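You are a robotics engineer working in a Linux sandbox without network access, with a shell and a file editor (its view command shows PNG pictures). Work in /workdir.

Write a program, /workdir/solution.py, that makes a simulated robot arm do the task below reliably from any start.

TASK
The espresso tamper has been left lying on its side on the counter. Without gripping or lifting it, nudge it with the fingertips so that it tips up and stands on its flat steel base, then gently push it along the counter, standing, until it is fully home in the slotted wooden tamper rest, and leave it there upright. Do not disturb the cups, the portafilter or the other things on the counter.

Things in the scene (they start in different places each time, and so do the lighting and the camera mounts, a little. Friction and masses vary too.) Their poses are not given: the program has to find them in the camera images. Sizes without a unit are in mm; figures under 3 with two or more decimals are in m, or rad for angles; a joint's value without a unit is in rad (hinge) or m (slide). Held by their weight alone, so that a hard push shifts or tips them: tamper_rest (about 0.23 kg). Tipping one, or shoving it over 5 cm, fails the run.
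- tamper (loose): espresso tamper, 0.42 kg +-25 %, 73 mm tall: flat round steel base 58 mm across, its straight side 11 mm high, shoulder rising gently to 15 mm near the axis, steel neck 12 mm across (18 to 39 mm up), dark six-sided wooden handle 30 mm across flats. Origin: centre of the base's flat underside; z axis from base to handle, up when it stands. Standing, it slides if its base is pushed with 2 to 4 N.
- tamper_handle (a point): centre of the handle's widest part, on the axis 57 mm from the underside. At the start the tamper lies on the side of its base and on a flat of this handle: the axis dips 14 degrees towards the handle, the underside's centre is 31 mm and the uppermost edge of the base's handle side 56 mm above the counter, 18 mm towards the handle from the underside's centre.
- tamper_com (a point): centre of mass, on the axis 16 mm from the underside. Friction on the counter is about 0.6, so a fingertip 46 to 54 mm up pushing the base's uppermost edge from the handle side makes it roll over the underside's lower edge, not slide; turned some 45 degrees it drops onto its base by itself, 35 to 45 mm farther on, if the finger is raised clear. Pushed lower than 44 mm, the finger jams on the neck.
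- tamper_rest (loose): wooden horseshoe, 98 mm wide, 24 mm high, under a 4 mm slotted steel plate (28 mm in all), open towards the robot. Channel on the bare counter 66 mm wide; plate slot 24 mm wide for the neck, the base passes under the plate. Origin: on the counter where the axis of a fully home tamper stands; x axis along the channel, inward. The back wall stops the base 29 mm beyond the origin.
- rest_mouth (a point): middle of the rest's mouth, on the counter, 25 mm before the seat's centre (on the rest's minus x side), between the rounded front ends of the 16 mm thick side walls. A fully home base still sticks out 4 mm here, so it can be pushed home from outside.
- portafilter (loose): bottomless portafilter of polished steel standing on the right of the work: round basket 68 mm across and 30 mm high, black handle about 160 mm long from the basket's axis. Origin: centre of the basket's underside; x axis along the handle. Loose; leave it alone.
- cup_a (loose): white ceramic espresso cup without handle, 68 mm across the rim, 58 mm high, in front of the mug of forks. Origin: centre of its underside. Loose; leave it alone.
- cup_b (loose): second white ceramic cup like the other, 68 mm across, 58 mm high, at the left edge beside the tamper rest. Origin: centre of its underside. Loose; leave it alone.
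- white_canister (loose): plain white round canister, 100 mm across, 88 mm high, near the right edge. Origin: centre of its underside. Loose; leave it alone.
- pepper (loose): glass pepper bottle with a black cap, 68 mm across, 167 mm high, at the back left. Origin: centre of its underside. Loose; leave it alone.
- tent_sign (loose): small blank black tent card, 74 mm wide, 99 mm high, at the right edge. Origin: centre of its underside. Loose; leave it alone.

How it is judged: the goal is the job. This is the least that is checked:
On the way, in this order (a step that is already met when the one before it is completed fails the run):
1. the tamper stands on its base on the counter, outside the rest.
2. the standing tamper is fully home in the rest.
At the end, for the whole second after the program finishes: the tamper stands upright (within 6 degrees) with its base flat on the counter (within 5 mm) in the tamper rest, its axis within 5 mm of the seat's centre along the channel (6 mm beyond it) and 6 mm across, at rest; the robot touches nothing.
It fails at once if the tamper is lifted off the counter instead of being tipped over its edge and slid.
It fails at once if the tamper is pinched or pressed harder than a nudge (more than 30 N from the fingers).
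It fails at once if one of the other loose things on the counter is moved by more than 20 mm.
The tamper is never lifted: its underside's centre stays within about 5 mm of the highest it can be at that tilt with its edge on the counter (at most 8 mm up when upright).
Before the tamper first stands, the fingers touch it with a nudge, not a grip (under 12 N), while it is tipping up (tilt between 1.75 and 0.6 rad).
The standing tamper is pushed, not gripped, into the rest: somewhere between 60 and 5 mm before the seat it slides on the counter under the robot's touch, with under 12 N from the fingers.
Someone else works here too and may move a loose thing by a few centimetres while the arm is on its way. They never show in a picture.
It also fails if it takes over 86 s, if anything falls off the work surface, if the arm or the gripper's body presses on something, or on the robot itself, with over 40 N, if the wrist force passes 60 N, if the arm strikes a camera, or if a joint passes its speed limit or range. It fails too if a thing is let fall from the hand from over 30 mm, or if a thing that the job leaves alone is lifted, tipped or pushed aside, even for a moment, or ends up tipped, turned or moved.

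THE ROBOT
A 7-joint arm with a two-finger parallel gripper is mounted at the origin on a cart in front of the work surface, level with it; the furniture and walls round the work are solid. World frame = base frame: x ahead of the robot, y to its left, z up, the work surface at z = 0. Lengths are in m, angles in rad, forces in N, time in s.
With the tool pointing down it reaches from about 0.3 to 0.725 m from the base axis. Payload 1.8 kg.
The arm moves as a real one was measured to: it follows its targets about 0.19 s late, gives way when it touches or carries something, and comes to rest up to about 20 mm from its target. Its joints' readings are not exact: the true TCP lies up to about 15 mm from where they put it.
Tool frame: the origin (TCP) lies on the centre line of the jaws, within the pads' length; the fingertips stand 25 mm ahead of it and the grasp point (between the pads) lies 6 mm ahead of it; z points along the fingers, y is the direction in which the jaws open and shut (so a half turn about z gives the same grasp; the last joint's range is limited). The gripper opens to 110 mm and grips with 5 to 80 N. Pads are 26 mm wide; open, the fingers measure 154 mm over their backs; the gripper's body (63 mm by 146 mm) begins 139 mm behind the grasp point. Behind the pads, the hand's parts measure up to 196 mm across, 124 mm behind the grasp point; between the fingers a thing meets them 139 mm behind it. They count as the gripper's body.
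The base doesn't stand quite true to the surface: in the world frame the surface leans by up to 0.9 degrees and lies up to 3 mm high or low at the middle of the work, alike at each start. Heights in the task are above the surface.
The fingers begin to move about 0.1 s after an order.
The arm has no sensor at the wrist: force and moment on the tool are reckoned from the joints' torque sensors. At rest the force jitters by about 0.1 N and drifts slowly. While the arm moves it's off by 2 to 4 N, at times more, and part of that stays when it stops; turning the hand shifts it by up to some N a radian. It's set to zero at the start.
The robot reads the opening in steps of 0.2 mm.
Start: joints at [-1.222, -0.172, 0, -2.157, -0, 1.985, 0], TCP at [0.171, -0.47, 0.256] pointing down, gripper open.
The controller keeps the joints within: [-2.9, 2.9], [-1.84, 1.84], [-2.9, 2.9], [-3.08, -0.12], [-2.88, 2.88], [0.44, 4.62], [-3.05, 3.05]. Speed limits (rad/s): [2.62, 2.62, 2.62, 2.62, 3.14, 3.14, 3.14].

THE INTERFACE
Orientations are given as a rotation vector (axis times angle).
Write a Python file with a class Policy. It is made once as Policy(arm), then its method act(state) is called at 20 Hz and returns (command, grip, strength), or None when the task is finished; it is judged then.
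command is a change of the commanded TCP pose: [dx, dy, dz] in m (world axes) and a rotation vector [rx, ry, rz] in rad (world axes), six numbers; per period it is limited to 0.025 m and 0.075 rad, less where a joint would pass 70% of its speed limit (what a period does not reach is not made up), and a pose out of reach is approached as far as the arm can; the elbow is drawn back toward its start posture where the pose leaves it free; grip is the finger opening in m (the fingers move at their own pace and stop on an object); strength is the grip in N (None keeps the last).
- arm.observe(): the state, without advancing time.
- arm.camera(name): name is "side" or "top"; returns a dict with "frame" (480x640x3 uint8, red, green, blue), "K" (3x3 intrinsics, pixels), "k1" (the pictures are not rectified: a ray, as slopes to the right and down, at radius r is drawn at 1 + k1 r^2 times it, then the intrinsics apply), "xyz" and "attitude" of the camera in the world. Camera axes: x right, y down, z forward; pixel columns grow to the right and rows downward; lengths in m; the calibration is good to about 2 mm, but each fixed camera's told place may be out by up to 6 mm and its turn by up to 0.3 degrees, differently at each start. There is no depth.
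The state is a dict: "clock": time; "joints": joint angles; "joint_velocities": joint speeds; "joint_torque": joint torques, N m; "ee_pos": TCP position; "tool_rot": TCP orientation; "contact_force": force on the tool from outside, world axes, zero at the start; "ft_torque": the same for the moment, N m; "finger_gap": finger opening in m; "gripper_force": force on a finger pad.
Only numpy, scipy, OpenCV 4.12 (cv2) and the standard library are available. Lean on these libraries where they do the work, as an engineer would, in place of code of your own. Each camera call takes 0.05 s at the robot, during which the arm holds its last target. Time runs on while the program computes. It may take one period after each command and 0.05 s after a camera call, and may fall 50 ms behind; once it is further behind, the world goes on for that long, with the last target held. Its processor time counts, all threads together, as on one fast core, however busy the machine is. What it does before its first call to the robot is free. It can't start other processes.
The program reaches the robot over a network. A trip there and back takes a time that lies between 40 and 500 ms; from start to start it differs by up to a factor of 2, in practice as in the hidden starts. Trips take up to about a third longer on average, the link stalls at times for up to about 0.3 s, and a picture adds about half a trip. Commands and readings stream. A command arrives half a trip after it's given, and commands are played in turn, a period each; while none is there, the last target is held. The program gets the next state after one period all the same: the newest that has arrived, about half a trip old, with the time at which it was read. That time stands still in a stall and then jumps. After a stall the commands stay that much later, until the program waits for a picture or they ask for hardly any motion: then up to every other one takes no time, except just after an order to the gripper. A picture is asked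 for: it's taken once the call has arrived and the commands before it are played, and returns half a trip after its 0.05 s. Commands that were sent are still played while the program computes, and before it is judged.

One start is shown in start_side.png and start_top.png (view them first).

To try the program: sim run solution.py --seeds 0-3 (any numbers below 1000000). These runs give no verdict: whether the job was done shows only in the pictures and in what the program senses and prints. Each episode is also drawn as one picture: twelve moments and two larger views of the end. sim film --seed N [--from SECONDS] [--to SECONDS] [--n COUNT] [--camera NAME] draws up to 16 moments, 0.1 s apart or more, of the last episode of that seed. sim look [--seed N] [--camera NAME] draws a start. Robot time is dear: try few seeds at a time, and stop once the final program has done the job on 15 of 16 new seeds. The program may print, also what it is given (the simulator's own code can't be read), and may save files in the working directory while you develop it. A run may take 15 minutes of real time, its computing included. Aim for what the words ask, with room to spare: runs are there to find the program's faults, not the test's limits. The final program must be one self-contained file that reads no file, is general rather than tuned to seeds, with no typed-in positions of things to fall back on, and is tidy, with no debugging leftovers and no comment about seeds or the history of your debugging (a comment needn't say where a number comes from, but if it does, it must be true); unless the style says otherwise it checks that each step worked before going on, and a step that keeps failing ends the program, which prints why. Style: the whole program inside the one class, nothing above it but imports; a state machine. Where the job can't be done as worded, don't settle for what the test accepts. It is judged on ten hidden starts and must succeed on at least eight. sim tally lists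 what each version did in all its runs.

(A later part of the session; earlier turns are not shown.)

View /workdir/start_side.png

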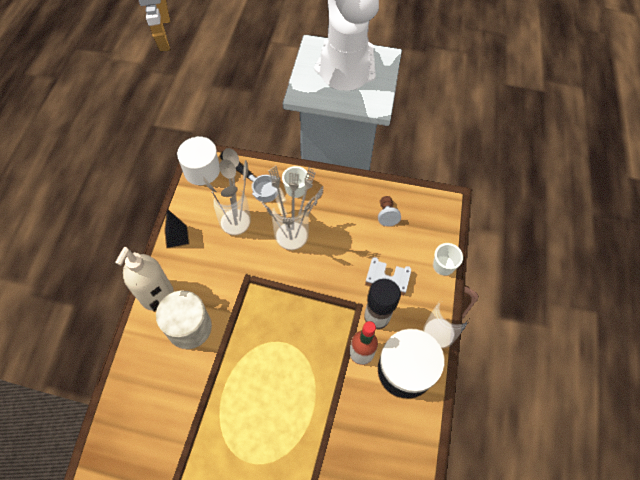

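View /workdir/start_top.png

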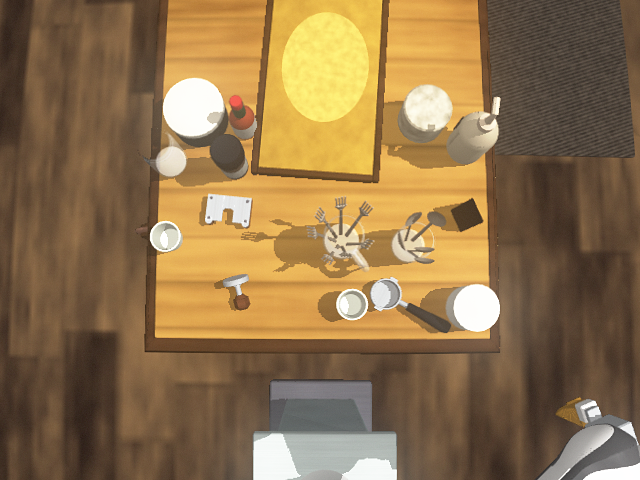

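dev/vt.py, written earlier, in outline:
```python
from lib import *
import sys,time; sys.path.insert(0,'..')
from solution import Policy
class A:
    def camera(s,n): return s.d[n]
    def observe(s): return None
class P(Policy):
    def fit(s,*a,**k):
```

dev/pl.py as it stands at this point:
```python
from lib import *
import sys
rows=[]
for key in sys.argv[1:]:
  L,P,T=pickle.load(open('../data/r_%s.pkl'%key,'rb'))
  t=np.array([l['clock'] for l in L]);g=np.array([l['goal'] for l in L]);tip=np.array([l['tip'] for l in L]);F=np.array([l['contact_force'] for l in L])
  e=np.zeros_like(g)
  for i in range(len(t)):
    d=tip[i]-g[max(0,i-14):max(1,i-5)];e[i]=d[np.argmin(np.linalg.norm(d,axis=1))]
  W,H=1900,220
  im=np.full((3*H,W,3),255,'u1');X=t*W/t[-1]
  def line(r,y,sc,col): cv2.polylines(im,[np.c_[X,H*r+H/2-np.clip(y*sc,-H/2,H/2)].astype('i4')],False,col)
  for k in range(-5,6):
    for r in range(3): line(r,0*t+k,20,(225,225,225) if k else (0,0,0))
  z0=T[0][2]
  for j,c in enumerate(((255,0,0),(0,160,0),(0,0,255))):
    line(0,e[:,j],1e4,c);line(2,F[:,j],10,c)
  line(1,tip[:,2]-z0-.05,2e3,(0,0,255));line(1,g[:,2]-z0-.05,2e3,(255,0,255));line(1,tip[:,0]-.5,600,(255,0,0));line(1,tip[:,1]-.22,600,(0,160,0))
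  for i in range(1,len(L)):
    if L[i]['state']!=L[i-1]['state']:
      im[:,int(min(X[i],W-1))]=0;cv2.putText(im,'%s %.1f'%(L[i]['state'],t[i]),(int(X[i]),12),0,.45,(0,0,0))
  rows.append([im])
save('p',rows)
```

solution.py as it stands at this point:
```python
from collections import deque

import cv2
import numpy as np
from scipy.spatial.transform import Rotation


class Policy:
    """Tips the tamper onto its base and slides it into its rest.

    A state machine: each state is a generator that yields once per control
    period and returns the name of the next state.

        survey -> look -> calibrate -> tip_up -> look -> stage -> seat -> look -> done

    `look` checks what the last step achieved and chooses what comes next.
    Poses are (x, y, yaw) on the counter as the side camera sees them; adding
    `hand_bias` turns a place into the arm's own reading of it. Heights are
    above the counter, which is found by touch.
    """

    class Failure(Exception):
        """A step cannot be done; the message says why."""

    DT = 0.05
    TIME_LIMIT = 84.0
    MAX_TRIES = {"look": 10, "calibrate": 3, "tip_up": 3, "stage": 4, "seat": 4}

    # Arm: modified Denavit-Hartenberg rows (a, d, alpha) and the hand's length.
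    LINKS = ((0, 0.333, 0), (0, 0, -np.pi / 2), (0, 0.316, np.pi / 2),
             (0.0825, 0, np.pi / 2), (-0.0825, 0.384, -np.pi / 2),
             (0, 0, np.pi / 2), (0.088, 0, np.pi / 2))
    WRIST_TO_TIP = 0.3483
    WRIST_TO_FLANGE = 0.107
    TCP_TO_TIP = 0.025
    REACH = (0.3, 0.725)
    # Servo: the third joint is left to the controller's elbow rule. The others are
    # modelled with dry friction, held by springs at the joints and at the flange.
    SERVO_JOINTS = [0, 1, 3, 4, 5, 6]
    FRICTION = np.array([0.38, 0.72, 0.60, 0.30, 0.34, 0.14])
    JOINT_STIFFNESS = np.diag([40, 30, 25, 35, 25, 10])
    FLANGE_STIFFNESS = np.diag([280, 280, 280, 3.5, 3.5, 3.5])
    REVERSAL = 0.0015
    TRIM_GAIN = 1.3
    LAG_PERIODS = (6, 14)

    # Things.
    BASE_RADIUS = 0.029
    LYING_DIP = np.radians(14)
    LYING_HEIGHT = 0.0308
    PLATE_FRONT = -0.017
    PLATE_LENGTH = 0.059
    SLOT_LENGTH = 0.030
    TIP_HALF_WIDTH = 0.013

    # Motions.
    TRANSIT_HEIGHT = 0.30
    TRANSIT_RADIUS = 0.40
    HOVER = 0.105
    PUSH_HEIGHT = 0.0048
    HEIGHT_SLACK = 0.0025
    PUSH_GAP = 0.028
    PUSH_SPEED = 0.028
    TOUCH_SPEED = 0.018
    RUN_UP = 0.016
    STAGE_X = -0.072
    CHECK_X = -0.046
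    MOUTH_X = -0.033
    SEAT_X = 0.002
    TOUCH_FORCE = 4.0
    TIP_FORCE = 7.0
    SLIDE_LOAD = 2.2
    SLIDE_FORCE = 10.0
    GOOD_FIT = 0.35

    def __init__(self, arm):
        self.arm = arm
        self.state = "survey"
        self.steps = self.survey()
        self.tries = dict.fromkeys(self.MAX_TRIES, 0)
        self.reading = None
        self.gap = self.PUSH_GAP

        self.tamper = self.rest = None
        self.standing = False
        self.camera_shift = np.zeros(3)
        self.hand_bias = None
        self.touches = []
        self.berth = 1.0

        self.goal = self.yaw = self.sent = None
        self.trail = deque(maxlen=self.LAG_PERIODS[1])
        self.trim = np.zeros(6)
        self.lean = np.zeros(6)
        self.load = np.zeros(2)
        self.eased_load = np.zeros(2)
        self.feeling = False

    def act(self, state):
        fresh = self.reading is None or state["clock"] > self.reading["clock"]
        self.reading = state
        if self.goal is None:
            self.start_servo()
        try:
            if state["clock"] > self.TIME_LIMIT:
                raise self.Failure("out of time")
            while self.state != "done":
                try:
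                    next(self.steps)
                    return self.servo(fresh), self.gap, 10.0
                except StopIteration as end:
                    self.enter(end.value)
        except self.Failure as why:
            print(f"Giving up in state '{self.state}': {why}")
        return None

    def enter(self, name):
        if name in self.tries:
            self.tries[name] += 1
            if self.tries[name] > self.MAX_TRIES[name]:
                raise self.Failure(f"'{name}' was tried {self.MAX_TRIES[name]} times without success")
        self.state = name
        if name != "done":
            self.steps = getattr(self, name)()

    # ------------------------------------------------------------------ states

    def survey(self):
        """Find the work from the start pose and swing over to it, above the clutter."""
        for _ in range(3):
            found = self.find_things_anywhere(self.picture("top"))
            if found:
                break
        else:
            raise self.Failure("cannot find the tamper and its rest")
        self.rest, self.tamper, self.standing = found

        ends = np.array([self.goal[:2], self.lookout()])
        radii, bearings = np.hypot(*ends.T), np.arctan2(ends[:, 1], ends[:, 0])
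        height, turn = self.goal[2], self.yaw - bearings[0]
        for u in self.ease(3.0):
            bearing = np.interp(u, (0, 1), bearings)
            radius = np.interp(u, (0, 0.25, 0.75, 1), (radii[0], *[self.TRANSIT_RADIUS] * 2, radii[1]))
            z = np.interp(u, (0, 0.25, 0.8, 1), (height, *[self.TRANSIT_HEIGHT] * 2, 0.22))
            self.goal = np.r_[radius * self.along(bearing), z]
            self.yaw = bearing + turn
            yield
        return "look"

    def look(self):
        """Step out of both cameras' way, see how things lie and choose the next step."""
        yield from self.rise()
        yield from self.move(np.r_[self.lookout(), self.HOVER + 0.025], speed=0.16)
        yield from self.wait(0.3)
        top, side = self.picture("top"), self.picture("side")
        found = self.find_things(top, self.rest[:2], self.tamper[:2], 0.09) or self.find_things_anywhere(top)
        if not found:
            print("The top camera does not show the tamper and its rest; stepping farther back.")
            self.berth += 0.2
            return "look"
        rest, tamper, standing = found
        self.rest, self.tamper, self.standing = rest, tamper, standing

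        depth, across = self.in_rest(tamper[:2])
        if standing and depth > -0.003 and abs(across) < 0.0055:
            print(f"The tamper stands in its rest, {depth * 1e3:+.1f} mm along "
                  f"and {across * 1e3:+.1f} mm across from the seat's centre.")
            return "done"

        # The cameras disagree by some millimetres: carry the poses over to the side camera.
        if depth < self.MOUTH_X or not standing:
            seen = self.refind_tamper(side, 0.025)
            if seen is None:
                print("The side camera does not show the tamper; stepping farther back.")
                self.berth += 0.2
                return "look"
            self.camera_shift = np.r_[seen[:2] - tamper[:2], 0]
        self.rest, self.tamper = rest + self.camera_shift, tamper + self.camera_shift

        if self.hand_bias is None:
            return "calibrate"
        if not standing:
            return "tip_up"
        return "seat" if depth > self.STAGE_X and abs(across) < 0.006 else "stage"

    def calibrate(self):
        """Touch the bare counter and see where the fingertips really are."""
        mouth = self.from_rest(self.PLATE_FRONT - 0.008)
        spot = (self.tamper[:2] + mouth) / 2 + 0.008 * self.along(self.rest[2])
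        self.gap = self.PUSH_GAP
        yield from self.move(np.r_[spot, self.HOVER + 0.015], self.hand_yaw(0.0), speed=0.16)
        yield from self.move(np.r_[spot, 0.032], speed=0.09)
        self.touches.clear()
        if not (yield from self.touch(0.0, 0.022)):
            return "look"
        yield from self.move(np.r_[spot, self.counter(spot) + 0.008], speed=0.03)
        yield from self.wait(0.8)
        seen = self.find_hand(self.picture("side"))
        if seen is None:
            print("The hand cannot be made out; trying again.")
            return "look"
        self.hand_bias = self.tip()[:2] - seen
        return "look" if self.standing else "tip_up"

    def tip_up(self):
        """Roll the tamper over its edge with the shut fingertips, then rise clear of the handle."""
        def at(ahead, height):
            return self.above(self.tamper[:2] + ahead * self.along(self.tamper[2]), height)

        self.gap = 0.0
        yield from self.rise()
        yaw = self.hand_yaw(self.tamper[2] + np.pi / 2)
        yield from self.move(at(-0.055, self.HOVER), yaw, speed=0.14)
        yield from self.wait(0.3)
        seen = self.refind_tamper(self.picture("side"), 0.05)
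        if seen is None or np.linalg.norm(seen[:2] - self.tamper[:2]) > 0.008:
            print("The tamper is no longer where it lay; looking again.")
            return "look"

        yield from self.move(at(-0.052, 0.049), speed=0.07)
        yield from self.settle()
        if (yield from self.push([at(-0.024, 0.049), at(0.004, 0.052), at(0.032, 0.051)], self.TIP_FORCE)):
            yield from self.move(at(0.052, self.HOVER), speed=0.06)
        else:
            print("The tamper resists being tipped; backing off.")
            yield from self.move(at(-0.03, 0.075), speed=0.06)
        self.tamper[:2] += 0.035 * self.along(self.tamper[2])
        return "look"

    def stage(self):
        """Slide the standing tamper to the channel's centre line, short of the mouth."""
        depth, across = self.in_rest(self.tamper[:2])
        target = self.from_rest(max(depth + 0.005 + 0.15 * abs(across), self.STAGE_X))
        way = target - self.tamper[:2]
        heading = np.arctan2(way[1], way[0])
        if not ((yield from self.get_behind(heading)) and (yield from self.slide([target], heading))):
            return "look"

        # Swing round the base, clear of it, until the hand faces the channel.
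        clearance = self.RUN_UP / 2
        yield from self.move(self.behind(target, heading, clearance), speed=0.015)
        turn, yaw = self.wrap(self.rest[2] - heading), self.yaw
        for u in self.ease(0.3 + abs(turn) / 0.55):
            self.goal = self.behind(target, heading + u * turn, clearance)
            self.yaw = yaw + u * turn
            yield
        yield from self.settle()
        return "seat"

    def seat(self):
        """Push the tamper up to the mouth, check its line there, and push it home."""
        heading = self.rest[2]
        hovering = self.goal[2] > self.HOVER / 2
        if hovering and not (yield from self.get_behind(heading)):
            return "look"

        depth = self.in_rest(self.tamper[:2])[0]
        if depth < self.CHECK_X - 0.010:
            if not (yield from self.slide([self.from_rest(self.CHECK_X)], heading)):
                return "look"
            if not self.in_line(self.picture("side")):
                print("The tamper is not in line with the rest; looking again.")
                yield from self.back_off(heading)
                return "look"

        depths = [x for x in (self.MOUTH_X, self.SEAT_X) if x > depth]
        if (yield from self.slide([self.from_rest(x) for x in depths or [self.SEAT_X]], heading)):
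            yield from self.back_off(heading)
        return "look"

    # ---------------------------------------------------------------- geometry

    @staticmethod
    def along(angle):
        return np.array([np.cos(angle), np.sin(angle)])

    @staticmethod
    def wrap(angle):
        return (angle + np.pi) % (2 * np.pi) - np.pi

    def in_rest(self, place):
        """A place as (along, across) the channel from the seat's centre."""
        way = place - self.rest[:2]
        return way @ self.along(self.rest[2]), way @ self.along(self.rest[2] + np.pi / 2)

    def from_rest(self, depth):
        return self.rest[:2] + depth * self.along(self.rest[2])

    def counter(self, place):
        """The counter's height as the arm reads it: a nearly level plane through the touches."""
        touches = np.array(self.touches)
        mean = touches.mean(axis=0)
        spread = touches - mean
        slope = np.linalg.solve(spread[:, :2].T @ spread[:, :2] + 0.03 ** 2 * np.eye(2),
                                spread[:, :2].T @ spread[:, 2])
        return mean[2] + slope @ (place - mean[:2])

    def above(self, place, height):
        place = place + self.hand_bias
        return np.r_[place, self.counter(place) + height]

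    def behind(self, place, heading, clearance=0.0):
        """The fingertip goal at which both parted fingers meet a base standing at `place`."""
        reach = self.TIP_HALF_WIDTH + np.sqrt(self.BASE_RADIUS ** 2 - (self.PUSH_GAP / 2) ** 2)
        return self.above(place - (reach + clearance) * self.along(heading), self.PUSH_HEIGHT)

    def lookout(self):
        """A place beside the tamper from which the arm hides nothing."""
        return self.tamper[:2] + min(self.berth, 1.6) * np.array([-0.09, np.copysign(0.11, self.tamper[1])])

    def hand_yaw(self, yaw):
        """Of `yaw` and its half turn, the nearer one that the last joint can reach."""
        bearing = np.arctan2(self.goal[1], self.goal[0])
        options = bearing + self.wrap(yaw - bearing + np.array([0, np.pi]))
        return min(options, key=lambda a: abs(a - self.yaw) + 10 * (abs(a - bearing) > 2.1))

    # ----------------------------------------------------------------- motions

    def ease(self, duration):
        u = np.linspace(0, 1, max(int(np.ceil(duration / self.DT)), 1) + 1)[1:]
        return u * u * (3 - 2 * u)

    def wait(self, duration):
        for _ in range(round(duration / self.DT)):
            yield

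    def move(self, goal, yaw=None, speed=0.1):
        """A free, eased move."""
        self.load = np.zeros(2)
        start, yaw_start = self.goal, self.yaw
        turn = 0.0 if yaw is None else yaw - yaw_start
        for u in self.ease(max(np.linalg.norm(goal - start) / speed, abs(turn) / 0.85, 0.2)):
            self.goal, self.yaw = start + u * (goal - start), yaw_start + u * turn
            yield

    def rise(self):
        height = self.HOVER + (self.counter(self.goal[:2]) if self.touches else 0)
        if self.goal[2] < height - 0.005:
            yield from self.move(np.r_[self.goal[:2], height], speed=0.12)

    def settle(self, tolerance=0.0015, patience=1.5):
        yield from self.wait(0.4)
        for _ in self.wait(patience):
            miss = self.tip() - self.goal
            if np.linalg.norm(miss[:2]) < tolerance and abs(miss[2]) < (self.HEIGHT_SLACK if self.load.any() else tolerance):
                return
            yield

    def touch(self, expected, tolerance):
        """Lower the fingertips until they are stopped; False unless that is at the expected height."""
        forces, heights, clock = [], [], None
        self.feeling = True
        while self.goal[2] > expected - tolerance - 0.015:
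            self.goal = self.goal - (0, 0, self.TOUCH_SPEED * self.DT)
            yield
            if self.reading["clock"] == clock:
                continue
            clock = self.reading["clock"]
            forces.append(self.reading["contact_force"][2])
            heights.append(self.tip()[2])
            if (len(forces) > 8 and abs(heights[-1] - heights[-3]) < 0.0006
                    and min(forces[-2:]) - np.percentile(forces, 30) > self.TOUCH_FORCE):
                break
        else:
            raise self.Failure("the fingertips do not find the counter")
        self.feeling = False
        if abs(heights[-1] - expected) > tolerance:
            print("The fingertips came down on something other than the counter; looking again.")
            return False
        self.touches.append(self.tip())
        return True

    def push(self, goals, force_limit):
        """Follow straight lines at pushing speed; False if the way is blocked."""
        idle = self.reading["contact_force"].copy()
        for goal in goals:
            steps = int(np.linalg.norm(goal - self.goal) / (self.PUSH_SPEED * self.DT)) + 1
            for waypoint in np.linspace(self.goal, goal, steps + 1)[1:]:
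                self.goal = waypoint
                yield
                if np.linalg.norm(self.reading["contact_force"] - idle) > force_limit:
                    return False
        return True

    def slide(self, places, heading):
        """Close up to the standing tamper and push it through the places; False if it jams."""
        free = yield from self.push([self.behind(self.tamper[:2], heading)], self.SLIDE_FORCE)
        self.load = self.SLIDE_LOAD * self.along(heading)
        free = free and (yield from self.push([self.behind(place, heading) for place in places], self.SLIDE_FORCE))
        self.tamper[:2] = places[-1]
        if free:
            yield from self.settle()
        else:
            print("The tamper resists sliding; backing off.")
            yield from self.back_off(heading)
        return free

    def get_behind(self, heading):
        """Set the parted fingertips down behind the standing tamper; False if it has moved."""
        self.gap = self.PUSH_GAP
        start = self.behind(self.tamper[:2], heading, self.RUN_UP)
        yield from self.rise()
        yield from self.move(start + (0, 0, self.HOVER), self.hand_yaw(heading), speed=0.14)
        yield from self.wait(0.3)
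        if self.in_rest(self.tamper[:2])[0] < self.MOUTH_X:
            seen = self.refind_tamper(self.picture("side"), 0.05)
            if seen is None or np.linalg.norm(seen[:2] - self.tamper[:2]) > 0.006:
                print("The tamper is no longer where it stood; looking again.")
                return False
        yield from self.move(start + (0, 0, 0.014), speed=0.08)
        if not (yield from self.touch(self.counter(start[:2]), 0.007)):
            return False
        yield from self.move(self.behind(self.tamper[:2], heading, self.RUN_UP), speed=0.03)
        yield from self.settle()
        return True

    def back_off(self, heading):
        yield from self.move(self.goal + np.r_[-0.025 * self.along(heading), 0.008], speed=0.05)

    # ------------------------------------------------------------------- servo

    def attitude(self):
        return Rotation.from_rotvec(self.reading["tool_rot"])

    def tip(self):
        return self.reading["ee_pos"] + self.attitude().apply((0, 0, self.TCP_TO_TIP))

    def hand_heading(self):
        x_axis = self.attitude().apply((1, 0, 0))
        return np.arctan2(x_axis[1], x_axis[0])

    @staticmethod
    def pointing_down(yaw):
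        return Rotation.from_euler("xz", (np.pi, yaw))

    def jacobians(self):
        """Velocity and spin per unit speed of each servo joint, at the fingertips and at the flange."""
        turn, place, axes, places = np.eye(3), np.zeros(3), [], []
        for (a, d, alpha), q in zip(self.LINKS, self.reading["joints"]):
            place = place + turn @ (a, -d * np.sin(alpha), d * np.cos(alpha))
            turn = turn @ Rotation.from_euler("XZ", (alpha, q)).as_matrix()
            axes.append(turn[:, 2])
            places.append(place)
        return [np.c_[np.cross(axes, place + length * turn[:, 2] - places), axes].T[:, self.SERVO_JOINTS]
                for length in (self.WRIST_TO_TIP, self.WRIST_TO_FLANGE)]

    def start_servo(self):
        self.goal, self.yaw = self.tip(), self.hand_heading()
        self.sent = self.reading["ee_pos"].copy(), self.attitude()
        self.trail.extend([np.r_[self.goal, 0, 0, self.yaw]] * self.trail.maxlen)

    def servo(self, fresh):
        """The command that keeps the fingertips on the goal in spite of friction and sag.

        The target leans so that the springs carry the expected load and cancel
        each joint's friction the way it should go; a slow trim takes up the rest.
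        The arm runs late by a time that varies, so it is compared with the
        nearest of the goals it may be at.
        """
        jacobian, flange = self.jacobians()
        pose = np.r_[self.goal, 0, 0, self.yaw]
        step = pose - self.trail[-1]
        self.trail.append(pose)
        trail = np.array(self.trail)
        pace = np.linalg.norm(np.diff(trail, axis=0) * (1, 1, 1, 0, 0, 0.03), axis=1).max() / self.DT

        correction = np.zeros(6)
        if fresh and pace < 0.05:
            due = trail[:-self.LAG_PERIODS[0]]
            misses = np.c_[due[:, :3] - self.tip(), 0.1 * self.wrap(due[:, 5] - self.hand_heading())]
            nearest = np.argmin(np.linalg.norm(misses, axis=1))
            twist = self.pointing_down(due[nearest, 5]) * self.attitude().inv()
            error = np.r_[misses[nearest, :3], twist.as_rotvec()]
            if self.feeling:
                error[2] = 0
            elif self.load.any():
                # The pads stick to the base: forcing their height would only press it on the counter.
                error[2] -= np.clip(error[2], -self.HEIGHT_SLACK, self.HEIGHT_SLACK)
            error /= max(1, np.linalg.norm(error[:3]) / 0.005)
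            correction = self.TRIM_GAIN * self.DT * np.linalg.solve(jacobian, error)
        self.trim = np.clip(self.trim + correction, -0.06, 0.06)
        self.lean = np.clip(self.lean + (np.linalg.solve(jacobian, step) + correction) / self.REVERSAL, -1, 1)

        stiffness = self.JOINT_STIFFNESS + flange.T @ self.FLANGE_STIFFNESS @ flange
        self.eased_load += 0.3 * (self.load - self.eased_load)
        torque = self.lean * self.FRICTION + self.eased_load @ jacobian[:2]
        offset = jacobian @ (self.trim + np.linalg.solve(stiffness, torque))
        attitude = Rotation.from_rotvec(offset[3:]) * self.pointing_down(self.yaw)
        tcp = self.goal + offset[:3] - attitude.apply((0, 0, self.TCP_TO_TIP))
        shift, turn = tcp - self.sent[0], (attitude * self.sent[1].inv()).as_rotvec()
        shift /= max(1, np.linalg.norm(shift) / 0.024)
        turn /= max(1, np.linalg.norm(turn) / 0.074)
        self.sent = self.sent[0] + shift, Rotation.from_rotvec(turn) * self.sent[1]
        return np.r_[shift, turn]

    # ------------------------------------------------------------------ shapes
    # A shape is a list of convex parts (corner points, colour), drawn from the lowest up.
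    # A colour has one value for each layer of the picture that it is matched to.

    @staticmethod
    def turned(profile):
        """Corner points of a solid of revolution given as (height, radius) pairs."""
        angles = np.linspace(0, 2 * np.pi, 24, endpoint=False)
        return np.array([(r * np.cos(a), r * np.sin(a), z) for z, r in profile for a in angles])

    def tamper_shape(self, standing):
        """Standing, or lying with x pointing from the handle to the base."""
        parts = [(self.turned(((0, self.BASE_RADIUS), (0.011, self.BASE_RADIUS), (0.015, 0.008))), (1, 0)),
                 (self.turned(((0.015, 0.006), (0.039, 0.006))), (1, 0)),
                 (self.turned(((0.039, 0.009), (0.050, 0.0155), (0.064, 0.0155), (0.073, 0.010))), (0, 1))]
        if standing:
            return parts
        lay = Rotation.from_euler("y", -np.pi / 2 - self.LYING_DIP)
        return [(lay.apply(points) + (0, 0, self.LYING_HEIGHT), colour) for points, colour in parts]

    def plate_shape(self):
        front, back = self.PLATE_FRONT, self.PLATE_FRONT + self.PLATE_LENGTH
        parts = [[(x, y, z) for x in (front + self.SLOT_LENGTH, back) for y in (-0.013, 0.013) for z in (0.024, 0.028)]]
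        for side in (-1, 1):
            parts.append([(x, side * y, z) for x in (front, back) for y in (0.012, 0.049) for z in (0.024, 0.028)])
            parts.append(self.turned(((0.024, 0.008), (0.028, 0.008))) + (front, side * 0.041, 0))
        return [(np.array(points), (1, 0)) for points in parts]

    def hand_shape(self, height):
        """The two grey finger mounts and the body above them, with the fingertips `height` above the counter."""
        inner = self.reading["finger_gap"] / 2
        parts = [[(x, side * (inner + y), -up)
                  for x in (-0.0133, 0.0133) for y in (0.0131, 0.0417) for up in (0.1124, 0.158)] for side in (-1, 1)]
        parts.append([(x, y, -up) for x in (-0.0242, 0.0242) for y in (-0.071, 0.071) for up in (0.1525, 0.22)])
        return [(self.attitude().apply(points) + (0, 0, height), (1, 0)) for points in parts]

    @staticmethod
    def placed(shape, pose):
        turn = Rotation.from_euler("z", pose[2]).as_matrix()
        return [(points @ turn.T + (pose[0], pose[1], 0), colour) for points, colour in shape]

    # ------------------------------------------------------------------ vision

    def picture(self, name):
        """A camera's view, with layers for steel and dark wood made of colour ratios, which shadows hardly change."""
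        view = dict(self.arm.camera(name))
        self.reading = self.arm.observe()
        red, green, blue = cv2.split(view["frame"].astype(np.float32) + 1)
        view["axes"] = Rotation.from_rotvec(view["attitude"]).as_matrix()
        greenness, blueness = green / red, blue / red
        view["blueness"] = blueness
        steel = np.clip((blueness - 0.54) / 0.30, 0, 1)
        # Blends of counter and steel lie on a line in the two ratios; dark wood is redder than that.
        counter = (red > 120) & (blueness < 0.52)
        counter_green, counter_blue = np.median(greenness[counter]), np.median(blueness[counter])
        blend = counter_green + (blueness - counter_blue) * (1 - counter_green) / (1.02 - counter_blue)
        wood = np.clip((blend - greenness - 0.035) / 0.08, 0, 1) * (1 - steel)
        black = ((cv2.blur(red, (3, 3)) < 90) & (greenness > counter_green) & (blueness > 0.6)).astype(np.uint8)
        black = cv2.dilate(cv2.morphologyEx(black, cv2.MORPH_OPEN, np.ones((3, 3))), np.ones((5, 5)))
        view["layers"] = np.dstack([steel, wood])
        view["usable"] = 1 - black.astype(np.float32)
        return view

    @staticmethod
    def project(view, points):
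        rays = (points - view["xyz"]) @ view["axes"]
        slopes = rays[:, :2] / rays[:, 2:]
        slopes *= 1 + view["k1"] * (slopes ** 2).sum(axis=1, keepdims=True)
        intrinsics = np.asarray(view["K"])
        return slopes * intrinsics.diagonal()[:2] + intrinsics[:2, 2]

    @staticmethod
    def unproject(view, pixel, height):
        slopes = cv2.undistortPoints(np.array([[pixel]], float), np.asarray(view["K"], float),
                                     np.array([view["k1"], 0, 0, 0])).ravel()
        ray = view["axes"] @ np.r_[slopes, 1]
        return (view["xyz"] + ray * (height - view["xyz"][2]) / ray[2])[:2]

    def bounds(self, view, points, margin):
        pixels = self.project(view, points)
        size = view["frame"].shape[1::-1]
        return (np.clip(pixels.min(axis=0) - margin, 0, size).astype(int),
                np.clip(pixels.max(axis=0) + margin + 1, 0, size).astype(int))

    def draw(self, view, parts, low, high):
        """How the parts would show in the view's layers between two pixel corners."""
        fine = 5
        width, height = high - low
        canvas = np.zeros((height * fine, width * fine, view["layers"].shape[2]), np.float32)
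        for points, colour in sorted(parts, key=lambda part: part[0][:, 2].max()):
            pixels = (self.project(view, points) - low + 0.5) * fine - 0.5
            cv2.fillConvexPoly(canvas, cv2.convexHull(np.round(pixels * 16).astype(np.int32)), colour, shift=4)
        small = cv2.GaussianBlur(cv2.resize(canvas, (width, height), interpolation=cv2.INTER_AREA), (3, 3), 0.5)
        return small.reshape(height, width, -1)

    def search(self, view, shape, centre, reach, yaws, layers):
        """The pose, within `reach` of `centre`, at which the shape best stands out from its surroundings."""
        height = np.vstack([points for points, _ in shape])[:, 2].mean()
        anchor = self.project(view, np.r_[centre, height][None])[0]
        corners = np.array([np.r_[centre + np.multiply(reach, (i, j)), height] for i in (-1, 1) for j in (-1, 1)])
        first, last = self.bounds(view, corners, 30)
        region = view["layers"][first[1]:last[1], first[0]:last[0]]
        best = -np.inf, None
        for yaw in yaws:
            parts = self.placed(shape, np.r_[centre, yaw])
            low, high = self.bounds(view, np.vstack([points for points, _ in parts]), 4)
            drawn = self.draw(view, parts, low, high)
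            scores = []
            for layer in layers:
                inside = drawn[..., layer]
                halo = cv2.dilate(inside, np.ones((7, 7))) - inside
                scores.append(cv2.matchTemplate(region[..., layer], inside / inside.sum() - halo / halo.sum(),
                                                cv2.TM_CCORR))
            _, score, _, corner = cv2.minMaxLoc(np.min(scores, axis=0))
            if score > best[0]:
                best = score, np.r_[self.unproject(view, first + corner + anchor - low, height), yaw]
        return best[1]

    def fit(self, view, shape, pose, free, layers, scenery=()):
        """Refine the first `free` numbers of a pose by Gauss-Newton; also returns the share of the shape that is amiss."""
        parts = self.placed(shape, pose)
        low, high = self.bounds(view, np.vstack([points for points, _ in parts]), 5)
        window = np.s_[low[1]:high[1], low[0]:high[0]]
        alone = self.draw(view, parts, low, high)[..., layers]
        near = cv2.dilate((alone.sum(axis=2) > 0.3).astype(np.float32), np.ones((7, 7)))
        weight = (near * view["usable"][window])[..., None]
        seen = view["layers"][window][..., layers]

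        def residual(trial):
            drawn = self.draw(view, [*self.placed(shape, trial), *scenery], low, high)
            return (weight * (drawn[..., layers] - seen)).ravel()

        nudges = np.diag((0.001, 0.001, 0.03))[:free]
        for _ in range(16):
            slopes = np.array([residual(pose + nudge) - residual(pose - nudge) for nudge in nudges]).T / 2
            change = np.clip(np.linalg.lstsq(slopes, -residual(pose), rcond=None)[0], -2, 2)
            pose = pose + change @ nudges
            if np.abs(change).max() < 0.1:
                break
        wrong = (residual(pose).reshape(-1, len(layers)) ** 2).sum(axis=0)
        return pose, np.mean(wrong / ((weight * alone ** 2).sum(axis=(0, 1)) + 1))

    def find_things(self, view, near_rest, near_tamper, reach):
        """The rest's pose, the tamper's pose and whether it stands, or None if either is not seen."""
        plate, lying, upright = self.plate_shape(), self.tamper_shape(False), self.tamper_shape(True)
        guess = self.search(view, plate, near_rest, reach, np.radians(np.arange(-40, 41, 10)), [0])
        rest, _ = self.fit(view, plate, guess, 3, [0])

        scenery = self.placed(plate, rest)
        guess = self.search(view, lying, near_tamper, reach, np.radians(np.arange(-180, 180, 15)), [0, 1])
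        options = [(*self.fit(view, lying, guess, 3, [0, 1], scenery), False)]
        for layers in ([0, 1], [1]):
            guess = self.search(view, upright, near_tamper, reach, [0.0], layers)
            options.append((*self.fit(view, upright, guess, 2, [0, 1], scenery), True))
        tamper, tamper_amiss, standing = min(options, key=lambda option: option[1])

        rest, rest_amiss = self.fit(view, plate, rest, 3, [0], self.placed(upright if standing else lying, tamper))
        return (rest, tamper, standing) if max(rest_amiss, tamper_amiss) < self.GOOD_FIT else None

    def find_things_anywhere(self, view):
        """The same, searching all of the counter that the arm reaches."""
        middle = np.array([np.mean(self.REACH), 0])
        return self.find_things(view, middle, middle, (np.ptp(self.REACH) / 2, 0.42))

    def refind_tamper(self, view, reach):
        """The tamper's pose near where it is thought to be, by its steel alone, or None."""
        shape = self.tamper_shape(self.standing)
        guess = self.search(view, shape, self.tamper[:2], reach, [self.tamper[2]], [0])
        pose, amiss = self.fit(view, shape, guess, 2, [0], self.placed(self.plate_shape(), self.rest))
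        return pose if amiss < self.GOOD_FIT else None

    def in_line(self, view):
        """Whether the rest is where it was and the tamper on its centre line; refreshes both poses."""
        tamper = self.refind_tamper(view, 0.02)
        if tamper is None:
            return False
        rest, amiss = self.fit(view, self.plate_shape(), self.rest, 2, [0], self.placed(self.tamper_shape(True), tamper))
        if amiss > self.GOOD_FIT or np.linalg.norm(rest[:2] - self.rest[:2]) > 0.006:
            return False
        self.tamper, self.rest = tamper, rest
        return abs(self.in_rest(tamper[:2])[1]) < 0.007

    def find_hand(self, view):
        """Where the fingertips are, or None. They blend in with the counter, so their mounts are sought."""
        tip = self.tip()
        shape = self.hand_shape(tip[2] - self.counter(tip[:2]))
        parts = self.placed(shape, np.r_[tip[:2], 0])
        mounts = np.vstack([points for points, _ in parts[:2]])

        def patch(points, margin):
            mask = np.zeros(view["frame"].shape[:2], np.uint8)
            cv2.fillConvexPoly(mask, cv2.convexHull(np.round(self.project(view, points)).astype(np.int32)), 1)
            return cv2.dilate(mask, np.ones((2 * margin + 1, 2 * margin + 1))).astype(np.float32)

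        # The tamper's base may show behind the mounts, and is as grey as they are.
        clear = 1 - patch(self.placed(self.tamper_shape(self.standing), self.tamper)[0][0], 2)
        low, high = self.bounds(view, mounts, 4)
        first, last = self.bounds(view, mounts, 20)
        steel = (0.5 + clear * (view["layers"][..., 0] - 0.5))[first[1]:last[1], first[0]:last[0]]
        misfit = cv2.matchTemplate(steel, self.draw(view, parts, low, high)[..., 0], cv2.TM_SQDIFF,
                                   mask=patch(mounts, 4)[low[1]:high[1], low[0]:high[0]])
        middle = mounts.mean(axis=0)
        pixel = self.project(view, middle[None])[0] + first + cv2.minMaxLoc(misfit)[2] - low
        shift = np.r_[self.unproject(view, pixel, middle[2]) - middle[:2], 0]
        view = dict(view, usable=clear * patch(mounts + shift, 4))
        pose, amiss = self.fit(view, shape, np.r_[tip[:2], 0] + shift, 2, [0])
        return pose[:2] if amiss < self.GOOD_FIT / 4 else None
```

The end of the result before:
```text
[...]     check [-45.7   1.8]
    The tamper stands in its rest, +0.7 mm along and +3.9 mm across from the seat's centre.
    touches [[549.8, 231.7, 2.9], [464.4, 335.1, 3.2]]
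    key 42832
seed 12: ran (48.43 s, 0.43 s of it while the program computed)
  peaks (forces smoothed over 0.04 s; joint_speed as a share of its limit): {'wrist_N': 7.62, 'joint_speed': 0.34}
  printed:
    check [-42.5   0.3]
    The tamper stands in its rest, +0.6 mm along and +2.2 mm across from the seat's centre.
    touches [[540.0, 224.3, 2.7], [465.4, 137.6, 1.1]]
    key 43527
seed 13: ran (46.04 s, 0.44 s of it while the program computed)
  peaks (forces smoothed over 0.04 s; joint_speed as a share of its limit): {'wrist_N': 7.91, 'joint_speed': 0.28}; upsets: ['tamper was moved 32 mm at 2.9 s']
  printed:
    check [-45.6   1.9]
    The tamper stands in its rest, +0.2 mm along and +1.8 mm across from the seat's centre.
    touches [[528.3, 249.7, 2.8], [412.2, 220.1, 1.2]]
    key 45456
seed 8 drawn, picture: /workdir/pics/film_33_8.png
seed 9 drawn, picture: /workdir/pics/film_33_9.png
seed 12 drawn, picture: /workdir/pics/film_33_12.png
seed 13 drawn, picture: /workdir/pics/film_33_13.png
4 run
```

```bash
cd /workdir; python3 - <<'E'
s=open('solution.py').read()
def rep(a,b):
    global s
    assert s.count(a)==1,a
    s=s.replace(a,b)
def cut(a,b,new):
    global s
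    i=s.index(a);j=s.index(b,i) if b else len(s);s=s[:i]+new+s[j:]
cut("    class Failure","    DT =","")
s=s.replace("self.Failure","RuntimeError")
cut("    # Things.","    def __init__",'''    # Things. The plate's front edge is measured along the channel from the seat.
    BASE_RADIUS = 0.029
    LYING_DIP = np.radians(14)
    LYING_HEIGHT = 0.0308
    PLATE_FRONT = -0.017
    PLATE_LENGTH = 0.059
    SLOT_LENGTH = 0.030
    TIP_HALF_WIDTH = 0.013
    GOOD_FIT = 0.35  # largest share of a shape that may disagree with the picture

    # Motions; heights are those of the fingertips.
    TRANSIT_HEIGHT = 0.30
    TRANSIT_RADIUS = 0.40
    HOVER = 0.105
    PUSH_HEIGHT = 0.0048
    HEIGHT_SLACK = 0.0025
    PUSH_GAP = 0.028  # the parted fingers hold the base in a shallow V
    PUSH_SPEED = 0.028
    TOUCH_SPEED = 0.018
    RUN_UP = 0.016

    # Stations of the tamper's axis along the channel. The last is just
    # beyond the seat, so that the base meets the back wall.
    STAGE_X = -0.072
    CHECK_X = -0.046
    MOUTH_X = -0.033
    SEAT_X = 0.002

    # Forces: what sliding takes, what counts as a touch, and what counts as a jam.
    SLIDE_LOAD = 2.2
    TOUCH_FORCE = 4.0
    TIP_FORCE = 7.0
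    SLIDE_FORCE = 10.0

''')
rep("np.r_[spot, 0.032], speed=0.09)\n","np.r_[spot, 0.075], speed=0.06)\n")
rep('''        yield from self.settle()
        if (yield from self.push([at(-0.024, 0.049), at(0.004, 0.052), at(0.032, 0.051)], self.TIP_FORCE)):''','''        if not (yield from self.settle()):
            return "look"
        # The base's top edge rises a little as it starts to roll, and the fingertips rise with it.
        stroke = [at(-0.024, 0.049), at(0.004, 0.052), at(0.032, 0.051)]
        if (yield from self.push(stroke, self.TIP_FORCE)):''')
rep('''        yield from self.settle()
        return "seat"
''','''        return "seat" if (yield from self.settle()) else "look"
''')
rep('''        yield from self.settle()
        return True
''','''        return (yield from self.settle())
''')
cut("    def settle(","    def touch(",'''    def settle(self):
        """Give the fingertips time to reach the goal; False if they stay well off it."""
        yield from self.wait(0.4)
        slack = self.HEIGHT_SLACK if self.load.any() else 0.0015
        for _ in self.wait(1.8):
            miss = self.tip() - self.goal
            if np.linalg.norm(miss[:2]) < 0.0015 and abs(miss[2]) < slack:
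                return True
            yield
        if np.linalg.norm(self.tip() - self.goal) > 0.007:
            print("The fingertips do not get to where they are sent.")
            return False
        return True

''')
cut("        if free:\n","    def get_behind",'''        if free and (yield from self.settle()):
            return True
        print("The tamper resists sliding; backing off.")
        yield from self.back_off(heading)
        return False

''')
rep('        view["blueness"] = blueness\n','')
cut("        black = ((cv2","        view[\"layers\"] =","")
rep('view["usable"] = 1 - black.astype(np.float32)','view["usable"] = np.ones_like(steel)')
rep('''        rest, amiss = self.fit(view, self.plate_shape(), self.rest, 2, [0], self.placed(self.tamper_shape(True), tamper))
''','''        # The pepper bottle's black cap may hide part of the plate.
        black = (cv2.blur(view["frame"][..., 0], (3, 3)) < 95) & (view["layers"][..., 0] > 0.2)
        black = cv2.morphologyEx(black.astype(np.uint8), cv2.MORPH_OPEN, np.ones((5, 5)))
        view = dict(view, usable=cv2.dilate(black, np.ones((5, 5))) == 0)
        scenery = self.placed(self.tamper_shape(True), tamper)
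        rest, amiss = self.fit(view, self.plate_shape(), self.rest, 2, [0], scenery)
''')
rep('''"""A camera's view, with layers for steel and dark wood made of colour ratios, which shadows hardly change."""''','''"""A camera's view with a steel and a dark-wood layer, from colour ratios that shadows hardly change."""''')
rep('''"""Refine the first `free` numbers of a pose by Gauss-Newton; also returns the share of the shape that is amiss."""''','''"""Refine the first `free` numbers of a pose by Gauss-Newton; returns it and the share that is amiss."""''')
open('solution.py','w').write(s)
E
awk 'length>120' solution.py; cd dev; python3 vt.py 2>&1 | head -8; cat > il.py <<'E'
from vt import *
for f in sorted(glob.glob('../data/r_*')):
  L,Q,T=pickle.load(open(f,'rb'))
  for q in Q:
    if q['state']!='seat':continue
    a=A();a.d={'x':q};p=P(a);p.am=[];v=p.picture('x');p.tamper=q['tamper'];p.rest=q['rest'];p.standing=True
    print(f[-9:-4],p.in_line(v),((p.rest-q['rest'])*1e3).round(1),p.am)
E
python3 il.py; cd ..; sim film --seed 13 --from 17.2 --to 20.2 --n 16
```

```text
[0.6233 0.1774 0.1071] [0.4874 0.2174 0.2465] False [ 5.1323 -8.0341] [ 5.5787 -8.2804] [ 0.0427 -0.1931 -0.0075] [0.01, 0.08, 0.52, 0.53, 0.01, 0.04, 0.05, 0.09] 0.14
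[ 0.6327  0.1956 -0.2025] [ 0.4848  0.2628 -0.7965] False [4.4963 2.3571] [3.6893 3.0238] [0.3587 0.1686 0.0128] [0.02, 0.1, 0.55, 0.51, 0.02, 0.06, 0.09, 0.12] 0.13
[ 0.643   0.1917 -0.2449] [0.4949 0.2809 0.4095] False [-7.4281  2.5056] [-6.8369  3.5373] [ 0.1173 -0.2486 -0.0057] [0.02, 0.07, 1.31, 0.54, 0.02, 0.06, 0.14, 0.14] 0.1
[0.6477 0.2323 0.1603] [ 0.4903  0.2026 -0.2821] False [3.3807 4.8709] [4.269  3.9254] [ 0.0551  0.0246 -0.0061] [0.02, 0.08, 0.64, 0.5, 0.02, 0.03, 0.14, 0.06] 0.12
[ 0.6432  0.2336 -0.1094] [ 0.4525  0.2221 -0.8258] False [-1.6999 -0.0805] [-0.3092  0.6647] [0.2056 0.1637 0.0173] [0.02, 0.17, 0.89, 0.56, 0.02, 0.06, 0.17, 0.18] 0.11
[0.63   0.2218 0.0378] [0.4587 0.2831 0.316 ] False [ 2.8439 -4.654 ] [ 4.2732 -3.499 ] [ 0.0734 -0.2434 -0.0043] [0.01, 0.09, 0.64, 0.54, 0.01, 0.05, 0.1, 0.09] 0.14
[ 0.639   0.2215 -0.169 ] [ 0.4732  0.2063 -0.7205] False [-2.7693  1.0186] [-2.8421  0.6252] [ 0.0216 -0.0081 -0.0089] [0.02, 0.09, 0.73, 0.52, 0.02, 0.06, 0.11, 0.14] 0.13
[ 0.6243  0.2448 -0.1134] [0.4974 0.2002 0.4163] False [5.5151 8.1135] [5.2523 7.3855] [ 0.1751 -0.1547 -0.0099] [0.01, 0.11, 1.1, 0.57, 0.01, 0.06, 0.1, 0.13] 0.13
42832 True [2.1 0.8 0. ] [0.04, 0.01]
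42961 True [ 1.5 -0.1  0. ] [0.03, 0.02]
43176 True [1.1 0.2 0. ] [0.02, 0.01]
43527 True [0.7 1.1 0. ] [0.03, 0.02]
43848 True [ 0.7 -0.8  0. ] [0.03, 0.01]
44035 True [0.9 0.2 0. ] [0.03, 0.02]
44329 True [ 1.7 -0.1  0. ] [0.03, 0.01]
45423 True [ 2.  -0.1  0. ] [0.03, 0.01]
45443 True [2.6 0.2 0. ] [0.03, 0.02]
45456 True [ 1.1 -0.3  0. ] [0.02, 0.03]
45556 True [ 0.8 -0.5  0. ] [0.03, 0.01]
45563 True [ 1.5 -0.5  0. ] [0.02, 0.02]
45643 True [3.1 0.4 0. ] [0.05, 0.02]
picture: /workdir/pics/part_0_13.png
```

View /workdir/pics/part_0_13.png

```bash
cd /workdir/dev; python3 pl.py 45456 42832
```

View /workdir/pics/p.png

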